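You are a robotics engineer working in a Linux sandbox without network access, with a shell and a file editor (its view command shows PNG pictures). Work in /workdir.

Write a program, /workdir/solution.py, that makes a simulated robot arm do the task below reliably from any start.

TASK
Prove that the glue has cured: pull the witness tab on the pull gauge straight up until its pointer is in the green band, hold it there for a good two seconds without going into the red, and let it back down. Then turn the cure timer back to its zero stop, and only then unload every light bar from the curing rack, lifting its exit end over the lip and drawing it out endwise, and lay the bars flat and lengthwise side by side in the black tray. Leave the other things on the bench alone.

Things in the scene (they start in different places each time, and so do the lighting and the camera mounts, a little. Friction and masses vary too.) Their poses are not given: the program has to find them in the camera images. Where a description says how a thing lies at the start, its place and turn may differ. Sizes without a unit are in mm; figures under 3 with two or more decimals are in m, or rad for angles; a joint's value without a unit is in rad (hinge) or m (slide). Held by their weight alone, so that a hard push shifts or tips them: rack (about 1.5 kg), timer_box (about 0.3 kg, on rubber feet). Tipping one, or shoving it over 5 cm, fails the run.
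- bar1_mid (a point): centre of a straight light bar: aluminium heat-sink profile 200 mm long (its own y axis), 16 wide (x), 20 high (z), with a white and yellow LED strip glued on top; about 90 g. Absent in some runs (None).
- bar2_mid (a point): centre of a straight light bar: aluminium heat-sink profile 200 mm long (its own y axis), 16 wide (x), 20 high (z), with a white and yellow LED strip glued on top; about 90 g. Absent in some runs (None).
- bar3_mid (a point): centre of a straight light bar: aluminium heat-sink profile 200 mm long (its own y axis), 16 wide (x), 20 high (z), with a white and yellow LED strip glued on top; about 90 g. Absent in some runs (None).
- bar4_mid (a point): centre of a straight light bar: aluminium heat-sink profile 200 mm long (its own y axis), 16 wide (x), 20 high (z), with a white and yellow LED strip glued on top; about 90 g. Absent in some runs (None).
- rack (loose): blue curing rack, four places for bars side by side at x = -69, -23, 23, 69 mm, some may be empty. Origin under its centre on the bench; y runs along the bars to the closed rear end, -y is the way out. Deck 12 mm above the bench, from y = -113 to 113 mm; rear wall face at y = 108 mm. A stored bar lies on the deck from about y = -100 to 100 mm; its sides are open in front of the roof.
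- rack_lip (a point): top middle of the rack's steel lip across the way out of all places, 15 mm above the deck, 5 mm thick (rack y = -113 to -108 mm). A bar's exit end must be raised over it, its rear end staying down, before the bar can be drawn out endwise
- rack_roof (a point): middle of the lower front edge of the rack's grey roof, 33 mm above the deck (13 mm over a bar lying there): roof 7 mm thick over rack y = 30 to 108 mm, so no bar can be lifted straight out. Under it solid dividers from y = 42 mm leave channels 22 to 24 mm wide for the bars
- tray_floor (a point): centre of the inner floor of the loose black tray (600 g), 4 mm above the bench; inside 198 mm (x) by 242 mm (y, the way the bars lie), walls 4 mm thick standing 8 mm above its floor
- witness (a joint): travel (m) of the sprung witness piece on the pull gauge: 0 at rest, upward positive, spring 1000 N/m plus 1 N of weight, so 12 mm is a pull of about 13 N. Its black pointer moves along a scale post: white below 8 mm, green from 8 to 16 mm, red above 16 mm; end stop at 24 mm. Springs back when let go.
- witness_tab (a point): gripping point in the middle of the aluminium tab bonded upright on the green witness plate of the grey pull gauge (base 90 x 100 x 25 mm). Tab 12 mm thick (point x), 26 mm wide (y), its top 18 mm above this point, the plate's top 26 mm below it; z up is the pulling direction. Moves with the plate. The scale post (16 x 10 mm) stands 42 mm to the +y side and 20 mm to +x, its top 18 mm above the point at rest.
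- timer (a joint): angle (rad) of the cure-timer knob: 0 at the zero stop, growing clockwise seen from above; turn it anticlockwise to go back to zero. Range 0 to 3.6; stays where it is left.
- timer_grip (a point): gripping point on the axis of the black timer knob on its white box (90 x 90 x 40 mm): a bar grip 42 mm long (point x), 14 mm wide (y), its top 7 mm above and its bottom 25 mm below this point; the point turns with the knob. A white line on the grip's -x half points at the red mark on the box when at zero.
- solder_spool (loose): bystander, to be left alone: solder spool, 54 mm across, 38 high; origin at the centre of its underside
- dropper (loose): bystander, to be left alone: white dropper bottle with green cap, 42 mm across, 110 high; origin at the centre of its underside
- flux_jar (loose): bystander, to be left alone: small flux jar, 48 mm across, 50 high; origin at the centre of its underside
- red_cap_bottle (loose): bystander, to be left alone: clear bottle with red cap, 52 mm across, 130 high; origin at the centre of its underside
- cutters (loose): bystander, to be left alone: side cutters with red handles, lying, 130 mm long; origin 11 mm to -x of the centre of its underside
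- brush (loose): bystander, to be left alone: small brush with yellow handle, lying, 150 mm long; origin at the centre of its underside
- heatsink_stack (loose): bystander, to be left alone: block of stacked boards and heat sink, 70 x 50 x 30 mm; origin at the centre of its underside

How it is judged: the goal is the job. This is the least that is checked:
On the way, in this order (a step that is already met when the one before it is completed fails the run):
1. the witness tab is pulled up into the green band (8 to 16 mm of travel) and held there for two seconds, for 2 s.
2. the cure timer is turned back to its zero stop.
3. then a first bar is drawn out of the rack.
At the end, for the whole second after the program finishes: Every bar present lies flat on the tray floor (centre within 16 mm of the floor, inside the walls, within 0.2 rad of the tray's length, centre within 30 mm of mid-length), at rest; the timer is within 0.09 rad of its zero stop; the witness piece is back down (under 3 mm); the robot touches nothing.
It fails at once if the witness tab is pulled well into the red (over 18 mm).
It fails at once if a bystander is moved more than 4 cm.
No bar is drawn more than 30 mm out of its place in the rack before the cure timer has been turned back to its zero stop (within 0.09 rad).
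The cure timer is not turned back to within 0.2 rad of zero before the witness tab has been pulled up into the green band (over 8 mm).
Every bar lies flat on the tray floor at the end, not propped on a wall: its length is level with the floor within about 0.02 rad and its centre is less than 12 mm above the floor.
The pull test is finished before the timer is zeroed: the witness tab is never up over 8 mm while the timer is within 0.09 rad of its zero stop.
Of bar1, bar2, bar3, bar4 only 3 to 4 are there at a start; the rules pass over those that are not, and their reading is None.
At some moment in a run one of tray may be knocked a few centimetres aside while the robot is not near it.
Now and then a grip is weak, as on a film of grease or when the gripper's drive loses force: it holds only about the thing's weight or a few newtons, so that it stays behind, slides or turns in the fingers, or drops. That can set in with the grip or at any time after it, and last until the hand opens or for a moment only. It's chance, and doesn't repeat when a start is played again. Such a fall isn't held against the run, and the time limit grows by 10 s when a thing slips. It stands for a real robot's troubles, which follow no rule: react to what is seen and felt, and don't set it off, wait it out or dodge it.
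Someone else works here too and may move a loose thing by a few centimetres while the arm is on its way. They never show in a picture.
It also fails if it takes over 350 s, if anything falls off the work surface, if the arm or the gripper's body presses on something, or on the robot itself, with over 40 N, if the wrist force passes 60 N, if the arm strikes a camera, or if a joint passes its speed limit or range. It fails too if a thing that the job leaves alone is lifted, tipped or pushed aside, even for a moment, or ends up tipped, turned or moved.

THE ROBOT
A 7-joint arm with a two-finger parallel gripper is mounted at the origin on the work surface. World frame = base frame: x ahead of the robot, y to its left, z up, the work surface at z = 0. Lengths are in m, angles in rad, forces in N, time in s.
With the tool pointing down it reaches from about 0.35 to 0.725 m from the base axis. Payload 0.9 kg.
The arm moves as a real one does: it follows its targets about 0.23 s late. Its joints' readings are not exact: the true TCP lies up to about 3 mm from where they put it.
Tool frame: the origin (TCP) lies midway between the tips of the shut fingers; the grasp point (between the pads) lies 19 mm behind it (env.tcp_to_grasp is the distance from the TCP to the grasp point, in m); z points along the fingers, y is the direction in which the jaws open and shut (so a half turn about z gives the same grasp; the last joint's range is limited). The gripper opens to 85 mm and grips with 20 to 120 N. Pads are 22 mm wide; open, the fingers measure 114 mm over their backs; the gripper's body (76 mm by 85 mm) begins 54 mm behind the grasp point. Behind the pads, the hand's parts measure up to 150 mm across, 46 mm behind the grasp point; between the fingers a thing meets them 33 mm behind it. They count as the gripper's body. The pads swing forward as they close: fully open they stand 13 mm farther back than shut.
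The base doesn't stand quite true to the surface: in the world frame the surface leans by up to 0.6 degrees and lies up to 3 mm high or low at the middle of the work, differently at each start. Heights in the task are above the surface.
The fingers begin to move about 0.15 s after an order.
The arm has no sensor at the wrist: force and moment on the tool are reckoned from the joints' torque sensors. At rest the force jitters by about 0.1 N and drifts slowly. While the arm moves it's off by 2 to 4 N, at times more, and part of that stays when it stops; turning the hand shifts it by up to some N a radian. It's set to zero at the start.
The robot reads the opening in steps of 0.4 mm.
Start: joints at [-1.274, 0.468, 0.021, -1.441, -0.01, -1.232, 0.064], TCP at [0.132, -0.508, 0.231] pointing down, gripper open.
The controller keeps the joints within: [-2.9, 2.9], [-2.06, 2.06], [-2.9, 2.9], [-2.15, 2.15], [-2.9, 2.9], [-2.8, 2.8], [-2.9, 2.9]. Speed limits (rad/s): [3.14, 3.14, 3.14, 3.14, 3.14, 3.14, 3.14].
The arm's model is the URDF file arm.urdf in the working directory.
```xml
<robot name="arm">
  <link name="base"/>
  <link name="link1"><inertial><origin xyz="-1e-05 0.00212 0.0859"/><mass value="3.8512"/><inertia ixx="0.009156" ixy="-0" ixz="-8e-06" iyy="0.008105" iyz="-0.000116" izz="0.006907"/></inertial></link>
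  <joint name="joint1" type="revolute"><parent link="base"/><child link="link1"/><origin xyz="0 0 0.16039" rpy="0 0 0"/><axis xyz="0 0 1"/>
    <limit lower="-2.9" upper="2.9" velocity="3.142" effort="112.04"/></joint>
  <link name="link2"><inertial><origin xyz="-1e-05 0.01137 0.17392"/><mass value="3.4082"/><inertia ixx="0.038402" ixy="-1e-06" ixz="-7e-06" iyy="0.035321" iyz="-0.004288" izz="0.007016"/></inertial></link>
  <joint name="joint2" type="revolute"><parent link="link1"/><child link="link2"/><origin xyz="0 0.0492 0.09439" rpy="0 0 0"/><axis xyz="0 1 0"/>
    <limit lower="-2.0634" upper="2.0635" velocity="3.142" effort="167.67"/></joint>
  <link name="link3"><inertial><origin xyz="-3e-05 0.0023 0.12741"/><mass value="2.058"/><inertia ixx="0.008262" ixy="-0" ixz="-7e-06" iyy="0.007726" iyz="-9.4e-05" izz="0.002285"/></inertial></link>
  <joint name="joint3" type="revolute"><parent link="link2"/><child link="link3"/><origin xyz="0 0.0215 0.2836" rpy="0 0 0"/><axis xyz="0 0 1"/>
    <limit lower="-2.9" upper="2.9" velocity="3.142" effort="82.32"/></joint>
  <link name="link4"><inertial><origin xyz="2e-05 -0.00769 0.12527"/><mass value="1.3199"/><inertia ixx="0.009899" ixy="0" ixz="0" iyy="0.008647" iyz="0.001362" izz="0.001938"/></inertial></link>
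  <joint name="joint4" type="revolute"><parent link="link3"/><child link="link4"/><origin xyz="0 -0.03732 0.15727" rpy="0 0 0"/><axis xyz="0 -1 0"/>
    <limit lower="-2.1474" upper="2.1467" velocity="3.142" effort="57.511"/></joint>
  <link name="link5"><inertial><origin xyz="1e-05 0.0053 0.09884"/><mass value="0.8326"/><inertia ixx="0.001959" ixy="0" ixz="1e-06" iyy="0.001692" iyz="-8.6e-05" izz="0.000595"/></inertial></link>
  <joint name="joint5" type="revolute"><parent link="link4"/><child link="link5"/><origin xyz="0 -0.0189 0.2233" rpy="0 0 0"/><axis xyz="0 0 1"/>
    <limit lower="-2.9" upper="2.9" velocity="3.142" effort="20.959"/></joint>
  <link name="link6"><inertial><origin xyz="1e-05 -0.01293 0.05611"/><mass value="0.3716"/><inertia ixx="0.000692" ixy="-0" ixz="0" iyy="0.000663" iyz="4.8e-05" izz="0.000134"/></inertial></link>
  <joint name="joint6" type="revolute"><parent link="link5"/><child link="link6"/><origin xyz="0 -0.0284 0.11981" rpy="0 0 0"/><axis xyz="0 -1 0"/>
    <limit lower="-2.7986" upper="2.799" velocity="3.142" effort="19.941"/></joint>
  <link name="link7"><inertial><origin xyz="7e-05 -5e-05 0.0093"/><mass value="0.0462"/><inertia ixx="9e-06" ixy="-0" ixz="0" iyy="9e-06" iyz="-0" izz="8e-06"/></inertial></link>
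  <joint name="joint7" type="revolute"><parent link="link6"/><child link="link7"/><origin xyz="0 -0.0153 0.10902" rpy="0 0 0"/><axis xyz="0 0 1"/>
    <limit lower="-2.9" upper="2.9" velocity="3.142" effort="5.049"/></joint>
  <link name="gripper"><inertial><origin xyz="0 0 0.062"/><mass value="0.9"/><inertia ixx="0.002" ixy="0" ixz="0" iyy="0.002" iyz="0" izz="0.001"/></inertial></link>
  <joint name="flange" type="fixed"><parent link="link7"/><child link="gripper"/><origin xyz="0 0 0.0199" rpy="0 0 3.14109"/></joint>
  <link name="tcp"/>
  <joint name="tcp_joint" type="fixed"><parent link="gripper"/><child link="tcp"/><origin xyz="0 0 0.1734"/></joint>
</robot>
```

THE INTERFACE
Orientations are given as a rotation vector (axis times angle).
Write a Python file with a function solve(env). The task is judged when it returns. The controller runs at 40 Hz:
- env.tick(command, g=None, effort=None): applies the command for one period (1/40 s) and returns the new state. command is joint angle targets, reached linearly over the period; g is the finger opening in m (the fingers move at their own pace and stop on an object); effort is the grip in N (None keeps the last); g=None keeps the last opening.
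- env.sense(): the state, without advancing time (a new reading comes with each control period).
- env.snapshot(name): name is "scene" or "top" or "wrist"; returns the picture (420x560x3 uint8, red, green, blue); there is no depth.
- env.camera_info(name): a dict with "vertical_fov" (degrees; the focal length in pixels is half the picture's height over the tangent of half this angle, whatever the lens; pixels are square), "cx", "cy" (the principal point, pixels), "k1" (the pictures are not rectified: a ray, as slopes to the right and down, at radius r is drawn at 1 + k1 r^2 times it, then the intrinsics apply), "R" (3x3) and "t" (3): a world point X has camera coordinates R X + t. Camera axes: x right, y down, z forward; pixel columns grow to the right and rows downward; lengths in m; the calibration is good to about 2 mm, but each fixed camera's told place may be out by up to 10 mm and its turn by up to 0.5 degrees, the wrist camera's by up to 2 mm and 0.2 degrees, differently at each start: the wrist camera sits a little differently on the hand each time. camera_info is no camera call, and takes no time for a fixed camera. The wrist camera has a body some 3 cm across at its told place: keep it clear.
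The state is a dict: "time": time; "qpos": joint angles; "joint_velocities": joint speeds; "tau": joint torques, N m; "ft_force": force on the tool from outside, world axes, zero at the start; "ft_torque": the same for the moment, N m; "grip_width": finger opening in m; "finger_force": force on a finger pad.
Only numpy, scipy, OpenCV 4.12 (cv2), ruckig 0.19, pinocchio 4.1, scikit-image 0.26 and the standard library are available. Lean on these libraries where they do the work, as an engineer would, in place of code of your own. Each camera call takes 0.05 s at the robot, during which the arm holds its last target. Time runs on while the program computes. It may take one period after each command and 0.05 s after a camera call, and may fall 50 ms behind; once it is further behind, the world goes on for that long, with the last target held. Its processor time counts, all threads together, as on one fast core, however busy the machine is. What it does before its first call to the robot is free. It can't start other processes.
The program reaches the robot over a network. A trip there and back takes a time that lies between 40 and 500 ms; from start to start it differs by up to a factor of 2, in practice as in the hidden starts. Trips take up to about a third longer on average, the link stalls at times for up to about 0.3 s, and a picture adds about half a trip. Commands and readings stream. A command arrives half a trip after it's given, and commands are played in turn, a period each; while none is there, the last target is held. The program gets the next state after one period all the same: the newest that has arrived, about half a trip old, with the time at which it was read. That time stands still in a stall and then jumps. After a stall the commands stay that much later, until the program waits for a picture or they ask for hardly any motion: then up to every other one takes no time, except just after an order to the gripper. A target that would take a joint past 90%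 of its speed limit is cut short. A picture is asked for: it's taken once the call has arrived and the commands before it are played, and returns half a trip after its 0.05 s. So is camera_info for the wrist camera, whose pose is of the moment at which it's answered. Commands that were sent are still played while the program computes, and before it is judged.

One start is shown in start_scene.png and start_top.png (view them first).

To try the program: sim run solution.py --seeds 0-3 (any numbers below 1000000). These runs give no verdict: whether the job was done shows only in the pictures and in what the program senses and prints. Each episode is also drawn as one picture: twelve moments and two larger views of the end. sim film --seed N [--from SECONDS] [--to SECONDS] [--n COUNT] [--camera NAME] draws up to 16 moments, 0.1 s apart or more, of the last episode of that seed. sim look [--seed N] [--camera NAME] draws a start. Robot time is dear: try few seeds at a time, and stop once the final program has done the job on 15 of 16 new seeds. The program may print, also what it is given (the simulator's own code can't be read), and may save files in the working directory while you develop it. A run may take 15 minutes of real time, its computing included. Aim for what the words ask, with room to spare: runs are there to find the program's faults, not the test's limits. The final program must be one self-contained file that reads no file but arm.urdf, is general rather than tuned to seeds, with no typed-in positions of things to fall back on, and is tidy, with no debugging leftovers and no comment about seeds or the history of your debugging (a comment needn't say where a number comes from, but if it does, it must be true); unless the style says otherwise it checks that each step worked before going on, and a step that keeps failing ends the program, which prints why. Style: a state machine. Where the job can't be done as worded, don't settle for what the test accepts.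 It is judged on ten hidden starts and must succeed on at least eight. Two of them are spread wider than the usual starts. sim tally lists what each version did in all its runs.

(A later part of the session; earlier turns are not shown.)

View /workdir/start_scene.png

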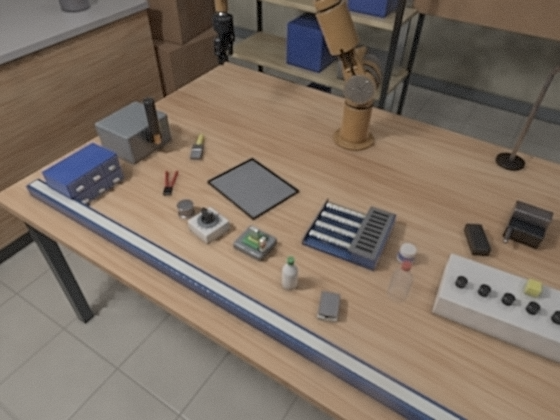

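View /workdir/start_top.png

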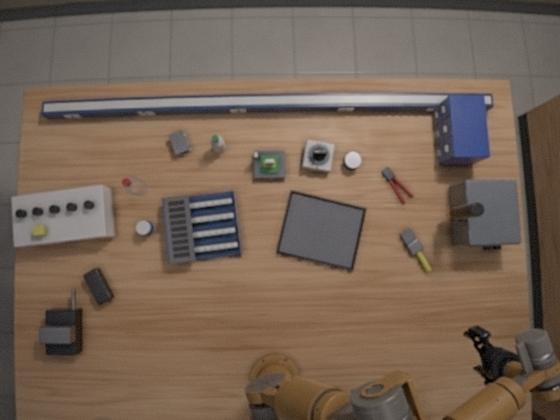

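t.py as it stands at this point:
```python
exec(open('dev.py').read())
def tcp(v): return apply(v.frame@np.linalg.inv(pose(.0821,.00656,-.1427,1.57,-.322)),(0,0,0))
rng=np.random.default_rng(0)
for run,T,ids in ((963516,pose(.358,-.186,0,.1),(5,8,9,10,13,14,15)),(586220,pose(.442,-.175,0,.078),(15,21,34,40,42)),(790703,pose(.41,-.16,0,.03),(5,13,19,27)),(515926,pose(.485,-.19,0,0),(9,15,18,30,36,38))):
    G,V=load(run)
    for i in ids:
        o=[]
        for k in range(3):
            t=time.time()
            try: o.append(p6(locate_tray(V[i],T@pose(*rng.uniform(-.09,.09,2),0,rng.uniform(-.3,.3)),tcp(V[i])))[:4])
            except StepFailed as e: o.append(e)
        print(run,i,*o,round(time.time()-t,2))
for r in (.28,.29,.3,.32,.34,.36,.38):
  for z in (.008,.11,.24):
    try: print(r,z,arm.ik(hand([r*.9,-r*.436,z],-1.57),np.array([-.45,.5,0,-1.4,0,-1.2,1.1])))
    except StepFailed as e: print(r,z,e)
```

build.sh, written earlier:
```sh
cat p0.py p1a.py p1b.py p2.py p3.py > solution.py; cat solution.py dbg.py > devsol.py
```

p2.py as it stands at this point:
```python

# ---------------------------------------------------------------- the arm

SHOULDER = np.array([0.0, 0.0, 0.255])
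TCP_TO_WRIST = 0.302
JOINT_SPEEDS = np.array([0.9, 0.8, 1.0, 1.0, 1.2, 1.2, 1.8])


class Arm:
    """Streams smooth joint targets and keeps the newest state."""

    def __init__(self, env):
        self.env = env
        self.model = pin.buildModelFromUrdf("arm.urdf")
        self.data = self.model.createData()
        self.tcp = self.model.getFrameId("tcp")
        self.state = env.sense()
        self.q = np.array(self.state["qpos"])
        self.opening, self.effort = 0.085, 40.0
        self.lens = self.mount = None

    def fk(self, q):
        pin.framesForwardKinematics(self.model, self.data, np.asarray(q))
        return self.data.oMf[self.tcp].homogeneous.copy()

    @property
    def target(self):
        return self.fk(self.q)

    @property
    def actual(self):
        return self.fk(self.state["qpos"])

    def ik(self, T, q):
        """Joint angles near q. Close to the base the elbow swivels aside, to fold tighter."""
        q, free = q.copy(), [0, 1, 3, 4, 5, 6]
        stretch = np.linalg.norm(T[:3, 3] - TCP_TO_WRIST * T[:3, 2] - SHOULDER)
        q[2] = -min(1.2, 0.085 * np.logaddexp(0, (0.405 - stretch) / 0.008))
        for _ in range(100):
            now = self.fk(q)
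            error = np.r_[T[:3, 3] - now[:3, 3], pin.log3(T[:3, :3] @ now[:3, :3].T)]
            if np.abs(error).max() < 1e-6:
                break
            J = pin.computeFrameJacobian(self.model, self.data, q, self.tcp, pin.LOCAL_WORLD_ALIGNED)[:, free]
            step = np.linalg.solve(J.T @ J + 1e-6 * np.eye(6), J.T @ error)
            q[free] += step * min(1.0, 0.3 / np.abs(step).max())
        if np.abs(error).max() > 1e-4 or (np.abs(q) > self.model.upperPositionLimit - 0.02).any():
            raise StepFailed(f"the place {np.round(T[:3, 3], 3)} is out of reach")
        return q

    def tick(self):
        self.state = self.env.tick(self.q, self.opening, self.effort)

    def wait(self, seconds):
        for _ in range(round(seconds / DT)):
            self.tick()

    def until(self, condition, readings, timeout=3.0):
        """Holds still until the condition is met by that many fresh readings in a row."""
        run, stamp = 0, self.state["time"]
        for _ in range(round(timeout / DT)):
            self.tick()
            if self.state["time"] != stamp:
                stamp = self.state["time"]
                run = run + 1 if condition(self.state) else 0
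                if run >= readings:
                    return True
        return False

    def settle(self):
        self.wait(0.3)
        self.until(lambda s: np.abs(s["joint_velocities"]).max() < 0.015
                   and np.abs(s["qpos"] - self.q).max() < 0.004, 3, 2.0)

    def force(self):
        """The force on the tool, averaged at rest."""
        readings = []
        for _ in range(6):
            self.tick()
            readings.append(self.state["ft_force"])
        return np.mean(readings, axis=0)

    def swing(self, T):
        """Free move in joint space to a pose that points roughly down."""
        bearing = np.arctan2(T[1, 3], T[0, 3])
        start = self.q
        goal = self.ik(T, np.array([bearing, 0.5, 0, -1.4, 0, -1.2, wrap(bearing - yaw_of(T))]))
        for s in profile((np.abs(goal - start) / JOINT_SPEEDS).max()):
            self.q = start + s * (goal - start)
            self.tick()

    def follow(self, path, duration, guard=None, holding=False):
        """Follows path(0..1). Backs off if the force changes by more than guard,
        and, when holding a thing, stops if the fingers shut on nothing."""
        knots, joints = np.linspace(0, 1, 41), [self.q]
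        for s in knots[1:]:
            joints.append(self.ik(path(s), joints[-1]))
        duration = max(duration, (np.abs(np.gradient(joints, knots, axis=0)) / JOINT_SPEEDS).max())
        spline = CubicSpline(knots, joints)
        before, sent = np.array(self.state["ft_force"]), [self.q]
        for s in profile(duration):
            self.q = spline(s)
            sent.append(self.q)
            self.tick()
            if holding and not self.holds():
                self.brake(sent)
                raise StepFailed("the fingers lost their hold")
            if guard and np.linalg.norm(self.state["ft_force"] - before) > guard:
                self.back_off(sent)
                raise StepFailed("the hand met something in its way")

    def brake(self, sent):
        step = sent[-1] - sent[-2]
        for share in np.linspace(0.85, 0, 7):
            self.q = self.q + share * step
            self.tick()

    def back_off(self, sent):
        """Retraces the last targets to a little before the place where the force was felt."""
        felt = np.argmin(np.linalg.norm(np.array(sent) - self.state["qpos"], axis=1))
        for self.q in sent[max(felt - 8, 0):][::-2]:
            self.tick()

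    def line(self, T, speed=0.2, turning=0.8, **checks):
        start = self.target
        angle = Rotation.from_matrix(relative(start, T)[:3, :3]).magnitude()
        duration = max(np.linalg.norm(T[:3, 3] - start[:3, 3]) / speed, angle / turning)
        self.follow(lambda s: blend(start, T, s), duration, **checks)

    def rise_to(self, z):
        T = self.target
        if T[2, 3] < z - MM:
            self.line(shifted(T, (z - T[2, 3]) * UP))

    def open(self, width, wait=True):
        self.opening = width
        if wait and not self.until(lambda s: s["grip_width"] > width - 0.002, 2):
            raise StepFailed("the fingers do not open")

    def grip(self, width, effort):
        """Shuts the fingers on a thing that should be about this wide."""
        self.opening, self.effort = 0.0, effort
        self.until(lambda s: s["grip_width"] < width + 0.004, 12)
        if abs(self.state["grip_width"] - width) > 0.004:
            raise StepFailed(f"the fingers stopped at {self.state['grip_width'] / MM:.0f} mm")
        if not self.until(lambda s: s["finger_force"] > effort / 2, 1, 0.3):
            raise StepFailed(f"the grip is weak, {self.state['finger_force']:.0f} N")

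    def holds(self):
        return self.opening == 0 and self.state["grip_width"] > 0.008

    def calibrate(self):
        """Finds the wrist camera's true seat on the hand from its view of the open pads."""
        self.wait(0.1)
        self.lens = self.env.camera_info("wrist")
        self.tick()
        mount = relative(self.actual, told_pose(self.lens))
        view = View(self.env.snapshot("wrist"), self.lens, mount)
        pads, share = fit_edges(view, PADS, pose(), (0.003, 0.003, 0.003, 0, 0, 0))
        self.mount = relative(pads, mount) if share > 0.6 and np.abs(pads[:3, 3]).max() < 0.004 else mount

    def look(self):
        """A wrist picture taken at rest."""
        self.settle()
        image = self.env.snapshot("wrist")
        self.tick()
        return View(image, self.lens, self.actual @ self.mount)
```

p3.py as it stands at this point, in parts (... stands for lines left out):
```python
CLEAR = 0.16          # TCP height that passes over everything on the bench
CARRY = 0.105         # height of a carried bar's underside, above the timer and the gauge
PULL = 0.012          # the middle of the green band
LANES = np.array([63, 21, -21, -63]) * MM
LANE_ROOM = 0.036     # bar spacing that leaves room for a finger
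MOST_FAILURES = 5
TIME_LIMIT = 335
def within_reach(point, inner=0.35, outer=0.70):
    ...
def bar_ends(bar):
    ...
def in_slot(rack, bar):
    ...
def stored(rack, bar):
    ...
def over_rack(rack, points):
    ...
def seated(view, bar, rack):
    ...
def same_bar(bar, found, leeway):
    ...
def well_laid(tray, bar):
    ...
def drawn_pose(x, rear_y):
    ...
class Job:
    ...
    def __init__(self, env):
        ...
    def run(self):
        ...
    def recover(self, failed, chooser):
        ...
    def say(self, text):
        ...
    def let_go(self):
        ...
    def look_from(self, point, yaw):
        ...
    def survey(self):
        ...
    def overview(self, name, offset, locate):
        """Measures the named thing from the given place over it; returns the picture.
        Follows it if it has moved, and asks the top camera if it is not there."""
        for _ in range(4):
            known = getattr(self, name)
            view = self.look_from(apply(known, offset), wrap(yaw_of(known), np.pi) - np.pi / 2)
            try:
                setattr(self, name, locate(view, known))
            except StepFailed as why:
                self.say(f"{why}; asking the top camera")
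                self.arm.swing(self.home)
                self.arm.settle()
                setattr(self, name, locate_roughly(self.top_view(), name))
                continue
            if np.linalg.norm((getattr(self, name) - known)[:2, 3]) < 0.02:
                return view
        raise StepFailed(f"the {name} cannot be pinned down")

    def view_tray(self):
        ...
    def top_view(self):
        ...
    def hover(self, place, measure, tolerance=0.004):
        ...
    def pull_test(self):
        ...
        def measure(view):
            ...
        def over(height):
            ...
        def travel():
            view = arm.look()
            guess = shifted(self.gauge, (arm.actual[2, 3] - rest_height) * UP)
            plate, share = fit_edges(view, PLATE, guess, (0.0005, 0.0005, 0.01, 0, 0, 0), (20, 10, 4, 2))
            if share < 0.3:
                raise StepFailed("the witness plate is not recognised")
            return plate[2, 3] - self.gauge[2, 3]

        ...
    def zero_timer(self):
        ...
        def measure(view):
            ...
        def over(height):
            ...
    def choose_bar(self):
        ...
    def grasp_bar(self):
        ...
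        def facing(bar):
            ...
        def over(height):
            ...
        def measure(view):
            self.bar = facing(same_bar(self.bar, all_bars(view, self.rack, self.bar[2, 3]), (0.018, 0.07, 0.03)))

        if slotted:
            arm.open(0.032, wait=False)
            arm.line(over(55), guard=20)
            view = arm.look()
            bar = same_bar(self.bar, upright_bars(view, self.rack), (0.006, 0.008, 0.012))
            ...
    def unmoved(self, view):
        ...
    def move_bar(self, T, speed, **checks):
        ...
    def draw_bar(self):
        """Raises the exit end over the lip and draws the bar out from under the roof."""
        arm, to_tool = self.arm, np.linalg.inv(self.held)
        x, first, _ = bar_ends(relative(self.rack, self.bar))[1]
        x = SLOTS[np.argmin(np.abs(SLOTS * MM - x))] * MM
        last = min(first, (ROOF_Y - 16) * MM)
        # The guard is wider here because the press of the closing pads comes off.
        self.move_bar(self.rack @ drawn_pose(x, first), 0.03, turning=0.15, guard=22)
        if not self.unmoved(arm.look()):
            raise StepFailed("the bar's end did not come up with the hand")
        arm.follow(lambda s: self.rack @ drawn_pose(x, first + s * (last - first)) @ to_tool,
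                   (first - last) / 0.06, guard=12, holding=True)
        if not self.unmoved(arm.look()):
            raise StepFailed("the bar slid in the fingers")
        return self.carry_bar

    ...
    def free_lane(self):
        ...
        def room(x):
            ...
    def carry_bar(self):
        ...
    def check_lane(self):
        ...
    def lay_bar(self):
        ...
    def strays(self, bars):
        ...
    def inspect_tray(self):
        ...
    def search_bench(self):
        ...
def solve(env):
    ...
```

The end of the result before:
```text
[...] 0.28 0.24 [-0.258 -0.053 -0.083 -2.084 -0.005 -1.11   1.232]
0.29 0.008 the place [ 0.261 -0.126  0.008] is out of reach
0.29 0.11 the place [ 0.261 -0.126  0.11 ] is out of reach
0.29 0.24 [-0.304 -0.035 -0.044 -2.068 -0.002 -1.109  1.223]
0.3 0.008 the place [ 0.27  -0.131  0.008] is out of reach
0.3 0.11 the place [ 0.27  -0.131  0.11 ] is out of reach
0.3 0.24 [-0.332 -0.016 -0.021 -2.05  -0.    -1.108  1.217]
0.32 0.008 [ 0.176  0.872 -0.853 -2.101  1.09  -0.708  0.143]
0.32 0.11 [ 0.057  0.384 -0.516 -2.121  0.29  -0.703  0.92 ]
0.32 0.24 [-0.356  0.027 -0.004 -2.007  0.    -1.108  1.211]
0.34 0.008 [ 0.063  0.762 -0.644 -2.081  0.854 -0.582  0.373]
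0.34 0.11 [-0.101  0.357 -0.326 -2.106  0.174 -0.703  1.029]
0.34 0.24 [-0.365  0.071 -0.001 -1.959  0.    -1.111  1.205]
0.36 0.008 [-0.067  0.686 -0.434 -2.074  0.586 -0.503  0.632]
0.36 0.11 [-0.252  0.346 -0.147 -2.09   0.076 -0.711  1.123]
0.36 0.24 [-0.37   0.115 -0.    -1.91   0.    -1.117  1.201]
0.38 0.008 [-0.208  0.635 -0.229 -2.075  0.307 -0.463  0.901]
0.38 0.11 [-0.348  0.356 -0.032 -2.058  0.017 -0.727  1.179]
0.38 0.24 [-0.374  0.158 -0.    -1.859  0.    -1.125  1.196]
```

```bash
cd /workdir; python - <<'E'
s=open('p2.py').read()
s=s.replace("-min(1.2, 0.085 * np.logaddexp(0, (0.405 - stretch) / 0.008))","-min(1.3, 0.1 * np.logaddexp(0, (0.405 - stretch) / 0.008))")
s=s.replace('''        if not self.until(lambda s: s["finger_force"] > effort / 2, 1, 0.3):
''','''        self.check_grip()

    def check_grip(self):
        if not self.until(lambda s: s["finger_force"] > self.effort / 2, 1, 0.5):
''')
open('p2.py','w').write(s)
s=open('p3.py').read()
s=s.replace('''        view = arm.look()
        held = ''','''        view = arm.look()
        arm.check_grip()
        held = ''')
s=s.replace('''            raise StepFailed("the bar slid in the fingers")
''','''            raise StepFailed("the bar slid in the fingers")
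        arm.check_grip()
''')
s=s.replace("view = self.look_from(apply(known, offset), wrap(yaw_of(known), np.pi) - np.pi / 2)","view = self.look_from(apply(known, offset), np.clip(yaw_of(known), -0.7, 0.7) - np.pi / 2)")
open('p3.py','w').write(s)
E
cat > t.py <<'E'
exec(open('dev.py').read())
for r in (.29,.3,.31,.32,.33,.34,.36,.38,.4,.7,.72,.74,.76):
  o=[]
  for z in (.008,.04,.08,.11,.14,.16,.2,.24):
    try: o.append(arm.ik(hand([r*.9,-r*.436,z],-1.57),np.array([-.45,.5,0,-1.4,0,-1.2,1.1]))[3].round(2))
    except StepFailed as e: o.append(np.nan)
  print(r,np.array(o))
E
python t.py; sh build.sh; (cat devsol.py injc.py; echo MODE=0) > devinj0.py
(sim run devinj0.py --seeds 7 > o0.txt 2>&1 &  sim run devsol.py --seeds 1,2,4 > o1.txt 2>&1; wait); cat o0.txt o1.txt
```

```text
0.29 [  nan   nan -2.12 -2.12   nan -2.13 -2.11 -2.07]
0.3 [-2.12 -2.11 -2.11 -2.11 -2.12 -2.12 -2.1  -2.05]
0.31 [-2.1  -2.1  -2.1  -2.11 -2.11 -2.11 -2.09 -2.03]
0.32 [-2.08 -2.08 -2.09 -2.1  -2.1  -2.1  -2.07 -2.01]
0.33 [-2.07 -2.07 -2.09 -2.1  -2.1  -2.09 -2.06 -1.98]
0.34 [-2.06 -2.07 -2.09 -2.09 -2.09 -2.08 -2.03 -1.96]
0.36 [-2.05 -2.07 -2.08 -2.08 -2.07 -2.05 -1.99 -1.91]
0.38 [-2.06 -2.07 -2.07 -2.06 -2.03 -2.   -1.93 -1.86]
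0.4 [-2.06 -2.06 -2.04 -2.01 -1.97 -1.94 -1.88 -1.81]
0.7 [-0.93 -0.91 -0.88 -0.84 -0.79 -0.76 -0.66 -0.54]
0.72 [-0.81 -0.79 -0.75 -0.71 -0.65 -0.61 -0.49 -0.31]
0.74 [-0.67 -0.64 -0.59 -0.54 -0.47 -0.41 -0.21   nan]
0.76 [-0.48 -0.45 -0.38 -0.29 -0.13   nan   nan   nan]
seed 7: ran (116.47 s, 1.97 s of it while the program computed)
  peaks (forces smoothed over 0.04 s; joint_speed as a share of its limit): {'wrist_N': 8.72, 'joint_speed': 0.4}; upsets: ['tray knocked at 13.7 s']
  printed:
      15.2 s  carry_bar failed: the fingers lost their hold
      19.7 s  0 of 4 bars lie well in the tray
      31.8 s  bar 1 of 4 is put down
      42.3 s  draw_bar failed: the fingers lost their hold
      58.7 s  bar 2 of 4 is put down
      77.5 s  carry_bar failed: INJECTED
      79.5 s  2 of 4 bars lie well in the tray
      90.8 s  bar 3 of 4 is put down
     109.5 s  bar 4 of 4 is put down
     114.9 s  4 of 4 bars lie well in the tray
     114.9 s  job done
    d/run_381951
seed 7 drawn, picture: /workdir/pics/film_47_7.png
1 run
seed 1: ran (99.78 s, 1.73 s of it while the program computed)
  peaks (forces smoothed over 0.04 s; joint_speed as a share of its limit): {'wrist_N': 14.88, 'joint_speed': 0.54}; upsets: ['tray knocked at 39.8 s']
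  printed:
      18.3 s  witness held at 11.1 mm, 21.5 N
      28.1 s  turning the timer back from 2.47 rad
      34.6 s  timer at -0.002 rad
      50.1 s  check_lane failed: the tray has moved
      54.8 s  bar 1 of 3 is put down
      73.5 s  bar 2 of 3 is put down
      92.5 s  bar 3 of 3 is put down
      98.2 s  3 of 3 bars lie well in the tray
      98.2 s  job done
    d/run_748426
seed 2: ran (124.32 s, 2.14 s of it while the program computed)
  peaks (forces smoothed over 0.04 s; joint_speed as a share of its limit): {'wrist_N': 16.14, 'joint_speed': 0.54}; upsets: ['tray knocked at 47.2 s', 'tray was moved 19 mm at 49.2 s']
  printed:
      18.6 s  witness held at 11.5 mm, 14.6 N
      28.7 s  turning the timer back from 1.65 rad
      34.5 s  timer at -0.006 rad
      53.7 s  check_lane failed: the tray is not recognised (20% of its edges seen)
      60.0 s  bar 1 of 4 is put down
      78.8 s  bar 2 of 4 is put down
      97.9 s  bar 3 of 4 is put down
     117.3 s  bar 4 of 4 is put down
     122.7 s  4 of 4 bars lie well in the tray
     122.7 s  job done
    d/run_224919
seed 4: ran (102.6 s, 2.0 s of it while the program computed)
  peaks (forces smoothed over 0.04 s; joint_speed as a share of its limit): {'wrist_N': 15.53, 'joint_speed': 0.54}
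  printed:
      17.4 s  witness held at 10.8 mm, 17.3 N
      27.8 s  turning the timer back from 2.49 rad
      40.2 s  turning the timer back from 0.06 rad
      43.1 s  timer at -0.000 rad
      60.7 s  bar 1 of 3 is put down
      78.5 s  bar 2 of 3 is put down
      96.1 s  bar 3 of 3 is put down
     101.0 s  3 of 3 bars lie well in the tray
     101.0 s  job done
    d/run_11904
seed 1 drawn, picture: /workdir/pics/film_46_1.png
seed 2 drawn, picture: /workdir/pics/film_46_2.png
seed 4 drawn, picture: /workdir/pics/film_46_4.png
3 run
```

```bash
cd /workdir; for r in 748426 224919 11904; do head -42 d/run_$r.txt | cut -c1-110; grep -E ' (rack|tray) \[' d/run_$r.txt; done; cat > t.py <<'E'
exec(open('dev.py').read())
ims=[]
for r in (381951,748426,224919,11904):
    G,V=load(r); ims+=[draw(V[i],[],1) for i in (4,8,15,-1)]
grid(ims,4)
E
python t.py
```

View /workdir/m.png

```text
   0.2 mount [  82.994    8.035 -143.165    1.57    -0.322   -0.001]
   3.7 view 0 look_from F [ 0.169  1.217 -1.308] w 0.045200000000000004 ff 0.0
   3.7   gauge [ 662.855 -195.803   -0.613   -0.115    0.       0.   ] 0.82
   4.9 view 1 look_from F [-0.599  0.704  0.547] w 0.045200000000000004 ff 0.0
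   4.9   gauge [ 663.62  -195.388   -5.105   -0.114    0.       0.   ] 0.82
   5.4 move [ 664. -195.   91.] guard 20 max dF 1.8
   6.3 view 2 hover F [-2.113  0.862  0.266] w 0.045200000000000004 ff 0.0
   6.3   gauge [ 663.204 -195.694   -4.139   -0.114    0.       0.   ] 0.77
   7.4 move [ 663. -196.   42.] guard 12 max dF 3.6
   9.3 view 3 travel F [-2.352  3.026  8.888] w 0.011600000000000001 ff 46.1
  10.9 move [ 663. -196.   59.] guard None max dF 22.0
  13.4 view 4 travel F [  9.625  -1.109 -12.598] w 0.011600000000000001 ff 43.2
  18.2 view 5 travel F [  8.822  -0.885 -12.462] w 0.011600000000000001 ff 43.2
  18.3 SAY witness held at 11.1 mm, 21.5 N
  19.7 move [ 663. -196.   42.] guard 30 max dF 13.4
  21.3 view 6 travel F [ 0.093 -1.881  1.024] w 0.0448 ff 0.0
  21.9 move [ 663. -196.  120.] guard None max dF 4.7
  23.5 view 7 look_from F [0.297 0.375 0.465] w 0.05 ff 0.0
  23.5   timer [638.729  52.272  -2.382  -0.067   0.      0.   ] 1.0
  23.5   angle 2.4670502999991086
  23.5   timer [638.729  52.272  -2.381  -0.067   0.      0.   ] 1.0
  23.5   angle 2.4669899154945547
  24.9 move [639.  52. 102.] guard 20 max dF 2.6
  25.7 view 8 hover F [-1.192  1.695 -0.106] w 0.05 ff 0.0
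  25.7   timer [638.614  51.383  -2.5    -0.068   0.      0.   ] 0.91
  25.7   angle 2.470440399102226
  26.8 move [639.  51.  58.] guard 12 max dF 3.5
  28.1 SAY turning the timer back from 2.47 rad
  32.0 move [639.  51.  58.] guard 25 max dF 5.9
  33.8 move [639.  51. 125.] guard None max dF 3.9
  34.6 view 9 zero_timer F [0.866 3.548 1.024] w 0.05 ff 0.0
  34.6   timer [638.765  51.877  -1.255  -0.053   0.      0.   ] 0.86
  34.6   angle -0.0020272721007808235
  34.6 SAY timer at -0.002 rad
  35.0 move [639.  51. 160.] guard None max dF 1.4
  37.4 view 10 look_from F [ 0.927  0.13  -0.217] w 0.032 ff 0.0
  37.4   rack [512.533 268.259  -1.768   0.096   0.      0.   ] 0.76
  37.4    bar [-69.14   -2.221  13.165   0.002   0.016   0.   ] z 11.4
  37.4    bar [69.008  1.104 12.849  0.02   0.049 -0.   ] z 11.1
  37.4    bar [23.059  0.088 12.275  0.006  0.002  0.   ] z 10.5
  38.5 move [582. 268.  66.] guard 20 max dF 3.8
  39.2 view 11 grasp_bar F [-0.043  1.266  0.674] w 0.032 ff 0.0
  37.4   rack [512.533 268.259  -1.768   0.096   0.      0.   ] 0.76
  50.1   tray [ 379.673 -268.678    5.908   -0.225    0.       0.   ] 0.6
  52.1   tray [ 380.902 -264.53     0.195   -0.219    0.       0.   ] 0.97
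  58.0   rack [512.492 268.658  -1.749   0.097   0.      0.   ] 0.71
  70.7   tray [ 381.192 -265.007   -0.264   -0.221    0.       0.   ] 0.98
  76.8   rack [512.486 268.638  -1.674   0.096   0.      0.   ] 0.72
  89.8   tray [ 381.538 -265.419   -0.392   -0.221    0.       0.   ] 0.95
  95.8   rack [512.576 268.587  -1.678   0.096   0.      0.   ] 0.71
  98.2   tray [ 382.205 -264.122   -2.131   -0.221    0.       0.   ] 0.97
   0.4 mount [  83.622    6.452 -143.64     1.57    -0.322   -0.001]
   4.5 view 0 look_from F [ 1.674 -0.136  1.515] w 0.045200000000000004 ff 0.0
   4.5   gauge [695.198 -19.68   -1.652  -0.335   0.      0.   ] 0.83
   5.0 move [695. -20.  94.] guard 20 max dF 2.5
   6.2 view 1 hover F [-0.063 -0.338  1.171] w 0.045200000000000004 ff 0.0
   6.2   gauge [695.06  -20.167  -2.575  -0.334   0.      0.   ] 0.88
   7.4 move [695. -20.  43.] guard 12 max dF 2.6
   9.4 view 2 travel F [ 1.077 -1.883  3.574] w 0.0112 ff 46.8
  11.0 move [695. -20.  60.] guard None max dF 16.1
  13.6 view 3 travel F [ 11.032  -2.64  -10.889] w 0.0112 ff 44.3
  18.4 view 4 travel F [ 11.12   -2.114 -10.953] w 0.0112 ff 44.3
  18.6 SAY witness held at 11.5 mm, 14.6 N
  20.0 move [695. -20.  43.] guard 30 max dF 7.9
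  21.8 view 5 travel F [-0.456 -0.87   0.236] w 0.0448 ff 0.0
  22.3 move [695. -20. 120.] guard None max dF 2.7
  24.1 view 6 look_from F [ 0.177 -0.076  1.29 ] w 0.05 ff 0.0
  24.1   timer [ 660.556 -204.322   -3.145    0.075    0.       0.   ] 0.95
  24.1   angle 1.6487120836834552
  24.1   timer [ 660.556 -204.323   -3.14     0.075    0.       0.   ] 0.95
  24.1   angle 1.6487419080753367
  25.0 move [ 661. -204.  101.] guard 20 max dF 2.5
  26.0 view 7 hover F [ 1.411 -1.187  1.116] w 0.05 ff 0.0
  26.0   timer [ 660.452 -204.55    -2.646    0.075    0.       0.   ] 0.91
  26.0   angle 1.6532028529224694
  27.2 move [ 660. -205.   58.] guard 12 max dF 3.3
  28.7 SAY turning the timer back from 1.65 rad
  31.4 move [ 660. -205.   58.] guard 25 max dF 4.7
  33.5 move [ 660. -205.  125.] guard None max dF 2.5
  34.5 view 8 zero_timer F [ 1.079  0.253 -1.504] w 0.05 ff 0.0
  34.5   timer [ 660.876 -204.606   -2.801    0.093    0.       0.   ] 0.91
  34.5   angle -0.006138766909792242
  34.5 SAY timer at -0.006 rad
  34.9 move [ 660. -205.  160.] guard None max dF 1.1
  37.6 view 9 look_from F [ 0.674 -0.239  0.987] w 0.032 ff 0.0
  37.6   rack [534.419 168.401  -2.676  -0.108   0.      0.   ] 0.71
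  37.6    bar [69.214 -1.849 13.916  0.008  0.045 -0.   ] z 11.2
  37.6    bar [23.096 -0.776 13.501  0.     0.018  0.   ] z 10.8
  37.6    bar [-69.312  -1.034  13.947  -0.006   0.034  -0.   ] z 11.3
  37.6    bar [-23.171   1.54   13.821  -0.001   0.016  -0.   ] z 11.1
  38.7 move [603. 155.  66.] guard 20 max dF 3.4
  39.5 view 10 grasp_bar F [-0.484 -2.7   -1.037] w 0.032 ff 0.0
  39.5    bar [69.091 -2.57  14.365  0.003  0.027  0.   ] z 11.7
  37.6   rack [534.419 168.401  -2.676  -0.108   0.      0.   ] 0.71
  52.3   tray [ 487.53  -253.601   -7.086   -0.06     0.       0.   ] 0.74
  53.7   tray [ 487.269 -253.979   -6.868   -0.059    0.       0.   ] 0.94
  57.1   tray [ 486.347 -254.368   -4.936   -0.058    0.       0.   ] 0.99
  63.0   rack [534.371 168.477  -2.618  -0.108   0.      0.   ] 0.67
  75.9   tray [ 486.682 -254.897   -4.917   -0.06     0.       0.   ] 1.0
  81.9   rack [534.535 168.559  -2.564  -0.107   0.      0.   ] 0.69
  95.1   tray [ 487.087 -255.162   -4.867   -0.061    0.       0.   ] 0.99
 101.1   rack [534.51  168.5    -2.514  -0.108   0.      0.   ] 0.67
 114.3   tray [ 488.127 -255.231    0.031   -0.062    0.       0.   ] 0.86
 120.5   rack [534.492 168.576  -2.692  -0.108   0.      0.   ] 0.68
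 122.7   tray [ 487.104 -254.45    -6.958   -0.059    0.       0.   ] 0.98
   0.2 mount [  81.965    6.643 -145.219    1.57    -0.322   -0.001]
   3.9 view 0 look_from F [1.083 1.97  0.543] w 0.045200000000000004 ff 0.0
   3.9   gauge [ 678.039 -133.354    1.619    0.014    0.       0.   ] 0.84
   4.3 move [ 678. -133.   98.] guard 20 max dF 1.8
   5.4 view 1 hover F [1.212 1.804 0.391] w 0.045200000000000004 ff 0.0
   5.4   gauge [ 677.933 -133.405   -0.981    0.014    0.       0.   ] 0.84
   6.6 move [ 678. -133.   45.] guard 12 max dF 2.7
   8.4 view 2 travel F [-0.956  2.934  5.786] w 0.011600000000000001 ff 46.3
  10.0 move [ 678. -133.   62.] guard None max dF 20.5
  12.5 view 3 travel F [ 10.056   0.047 -11.582] w 0.011600000000000001 ff 43.6
  17.3 view 4 travel F [  9.874  -0.043 -11.577] w 0.011600000000000001 ff 43.6
  17.4 SAY witness held at 10.8 mm, 17.3 N
  18.8 move [ 678. -133.   46.] guard 30 max dF 10.8
  20.3 view 5 travel F [1.083 3.137 0.252] w 0.0448 ff 0.0
  20.9 move [ 678. -133.  120.] guard None max dF 3.2
  22.3 view 6 look_from F [1.865 2.563 0.167] w 0.05 ff 0.0
  22.3   timer [692.833  65.332   0.466  -0.156   0.      0.   ] 0.95
  22.3   angle 2.4855134955499807
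  22.3   timer [692.832  65.333   0.467  -0.156   0.      0.   ] 0.95
  22.3   angle 2.4854697063215814
  24.5 move [693.  65. 105.] guard 20 max dF 2.9
  25.4 view 7 hover F [ 3.504 -0.043  0.365] w 0.05 ff 0.0
  25.4   timer [692.171  64.498   0.94   -0.155   0.      0.   ] 0.95
  25.4   angle 2.4909678932562054
  26.5 move [692.  64.  61.] guard 12 max dF 3.0
  27.8 SAY turning the timer back from 2.49 rad
  31.6 move [692.  64.  61.] guard 25 max dF 5.0
  33.3 move [692.  64. 125.] guard None max dF 2.9
  34.4 view 8 zero_timer F [ 2.975  3.982 -0.134] w 0.05 ff 0.0
  34.4   timer [692.412  64.3     0.459  -0.155   0.      0.   ] 0.91
  34.4   angle 0.05211923127128668
  36.9 move [692.  64. 105.] guard 20 max dF 3.0
  37.8 view 9 hover F [ 3.54   0.485 -1.006] w 0.05 ff 0.0
  37.8   timer [692.165  64.888   1.087  -0.159   0.      0.   ] 0.9
  37.8   angle 0.05537095682433454
  39.0 move [692.  65.  62.] guard 12 max dF 2.9
  40.2 SAY turning the timer back from 0.06 rad
  40.5 move [692.  65.  62.] guard 25 max dF 2.3
  42.2 move [692.  65. 125.] guard None max dF 3.7
  43.1 view 10 zero_timer F [ 4.694  0.392 -0.563] w 0.05 ff 0.0
  43.1   timer [692.192  65.181   1.363  -0.135   0.      0.   ] 0.87
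  43.1   angle -0.00020373923392252857
  45.8   rack [513.689 157.33    1.678  -0.106   0.      0.   ] 0.79
  58.0   tray [ 425.729 -197.554    2.637   -0.161    0.       0.   ] 0.75
  63.5   rack [513.782 157.75    1.712  -0.106   0.      0.   ] 0.77
  75.8   tray [ 426.019 -197.445    2.509   -0.16     0.       0.   ] 0.94
  81.3   rack [513.476 157.685   1.484  -0.104   0.      0.   ] 0.77
  93.4   tray [ 426.437 -197.461    2.539   -0.16     0.       0.   ] 0.82
  99.0   rack [513.624 157.694   1.908  -0.105   0.      0.   ] 0.8
 101.0   tray [ 427.086 -196.24     0.894   -0.159    0.       0.   ] 0.88
```

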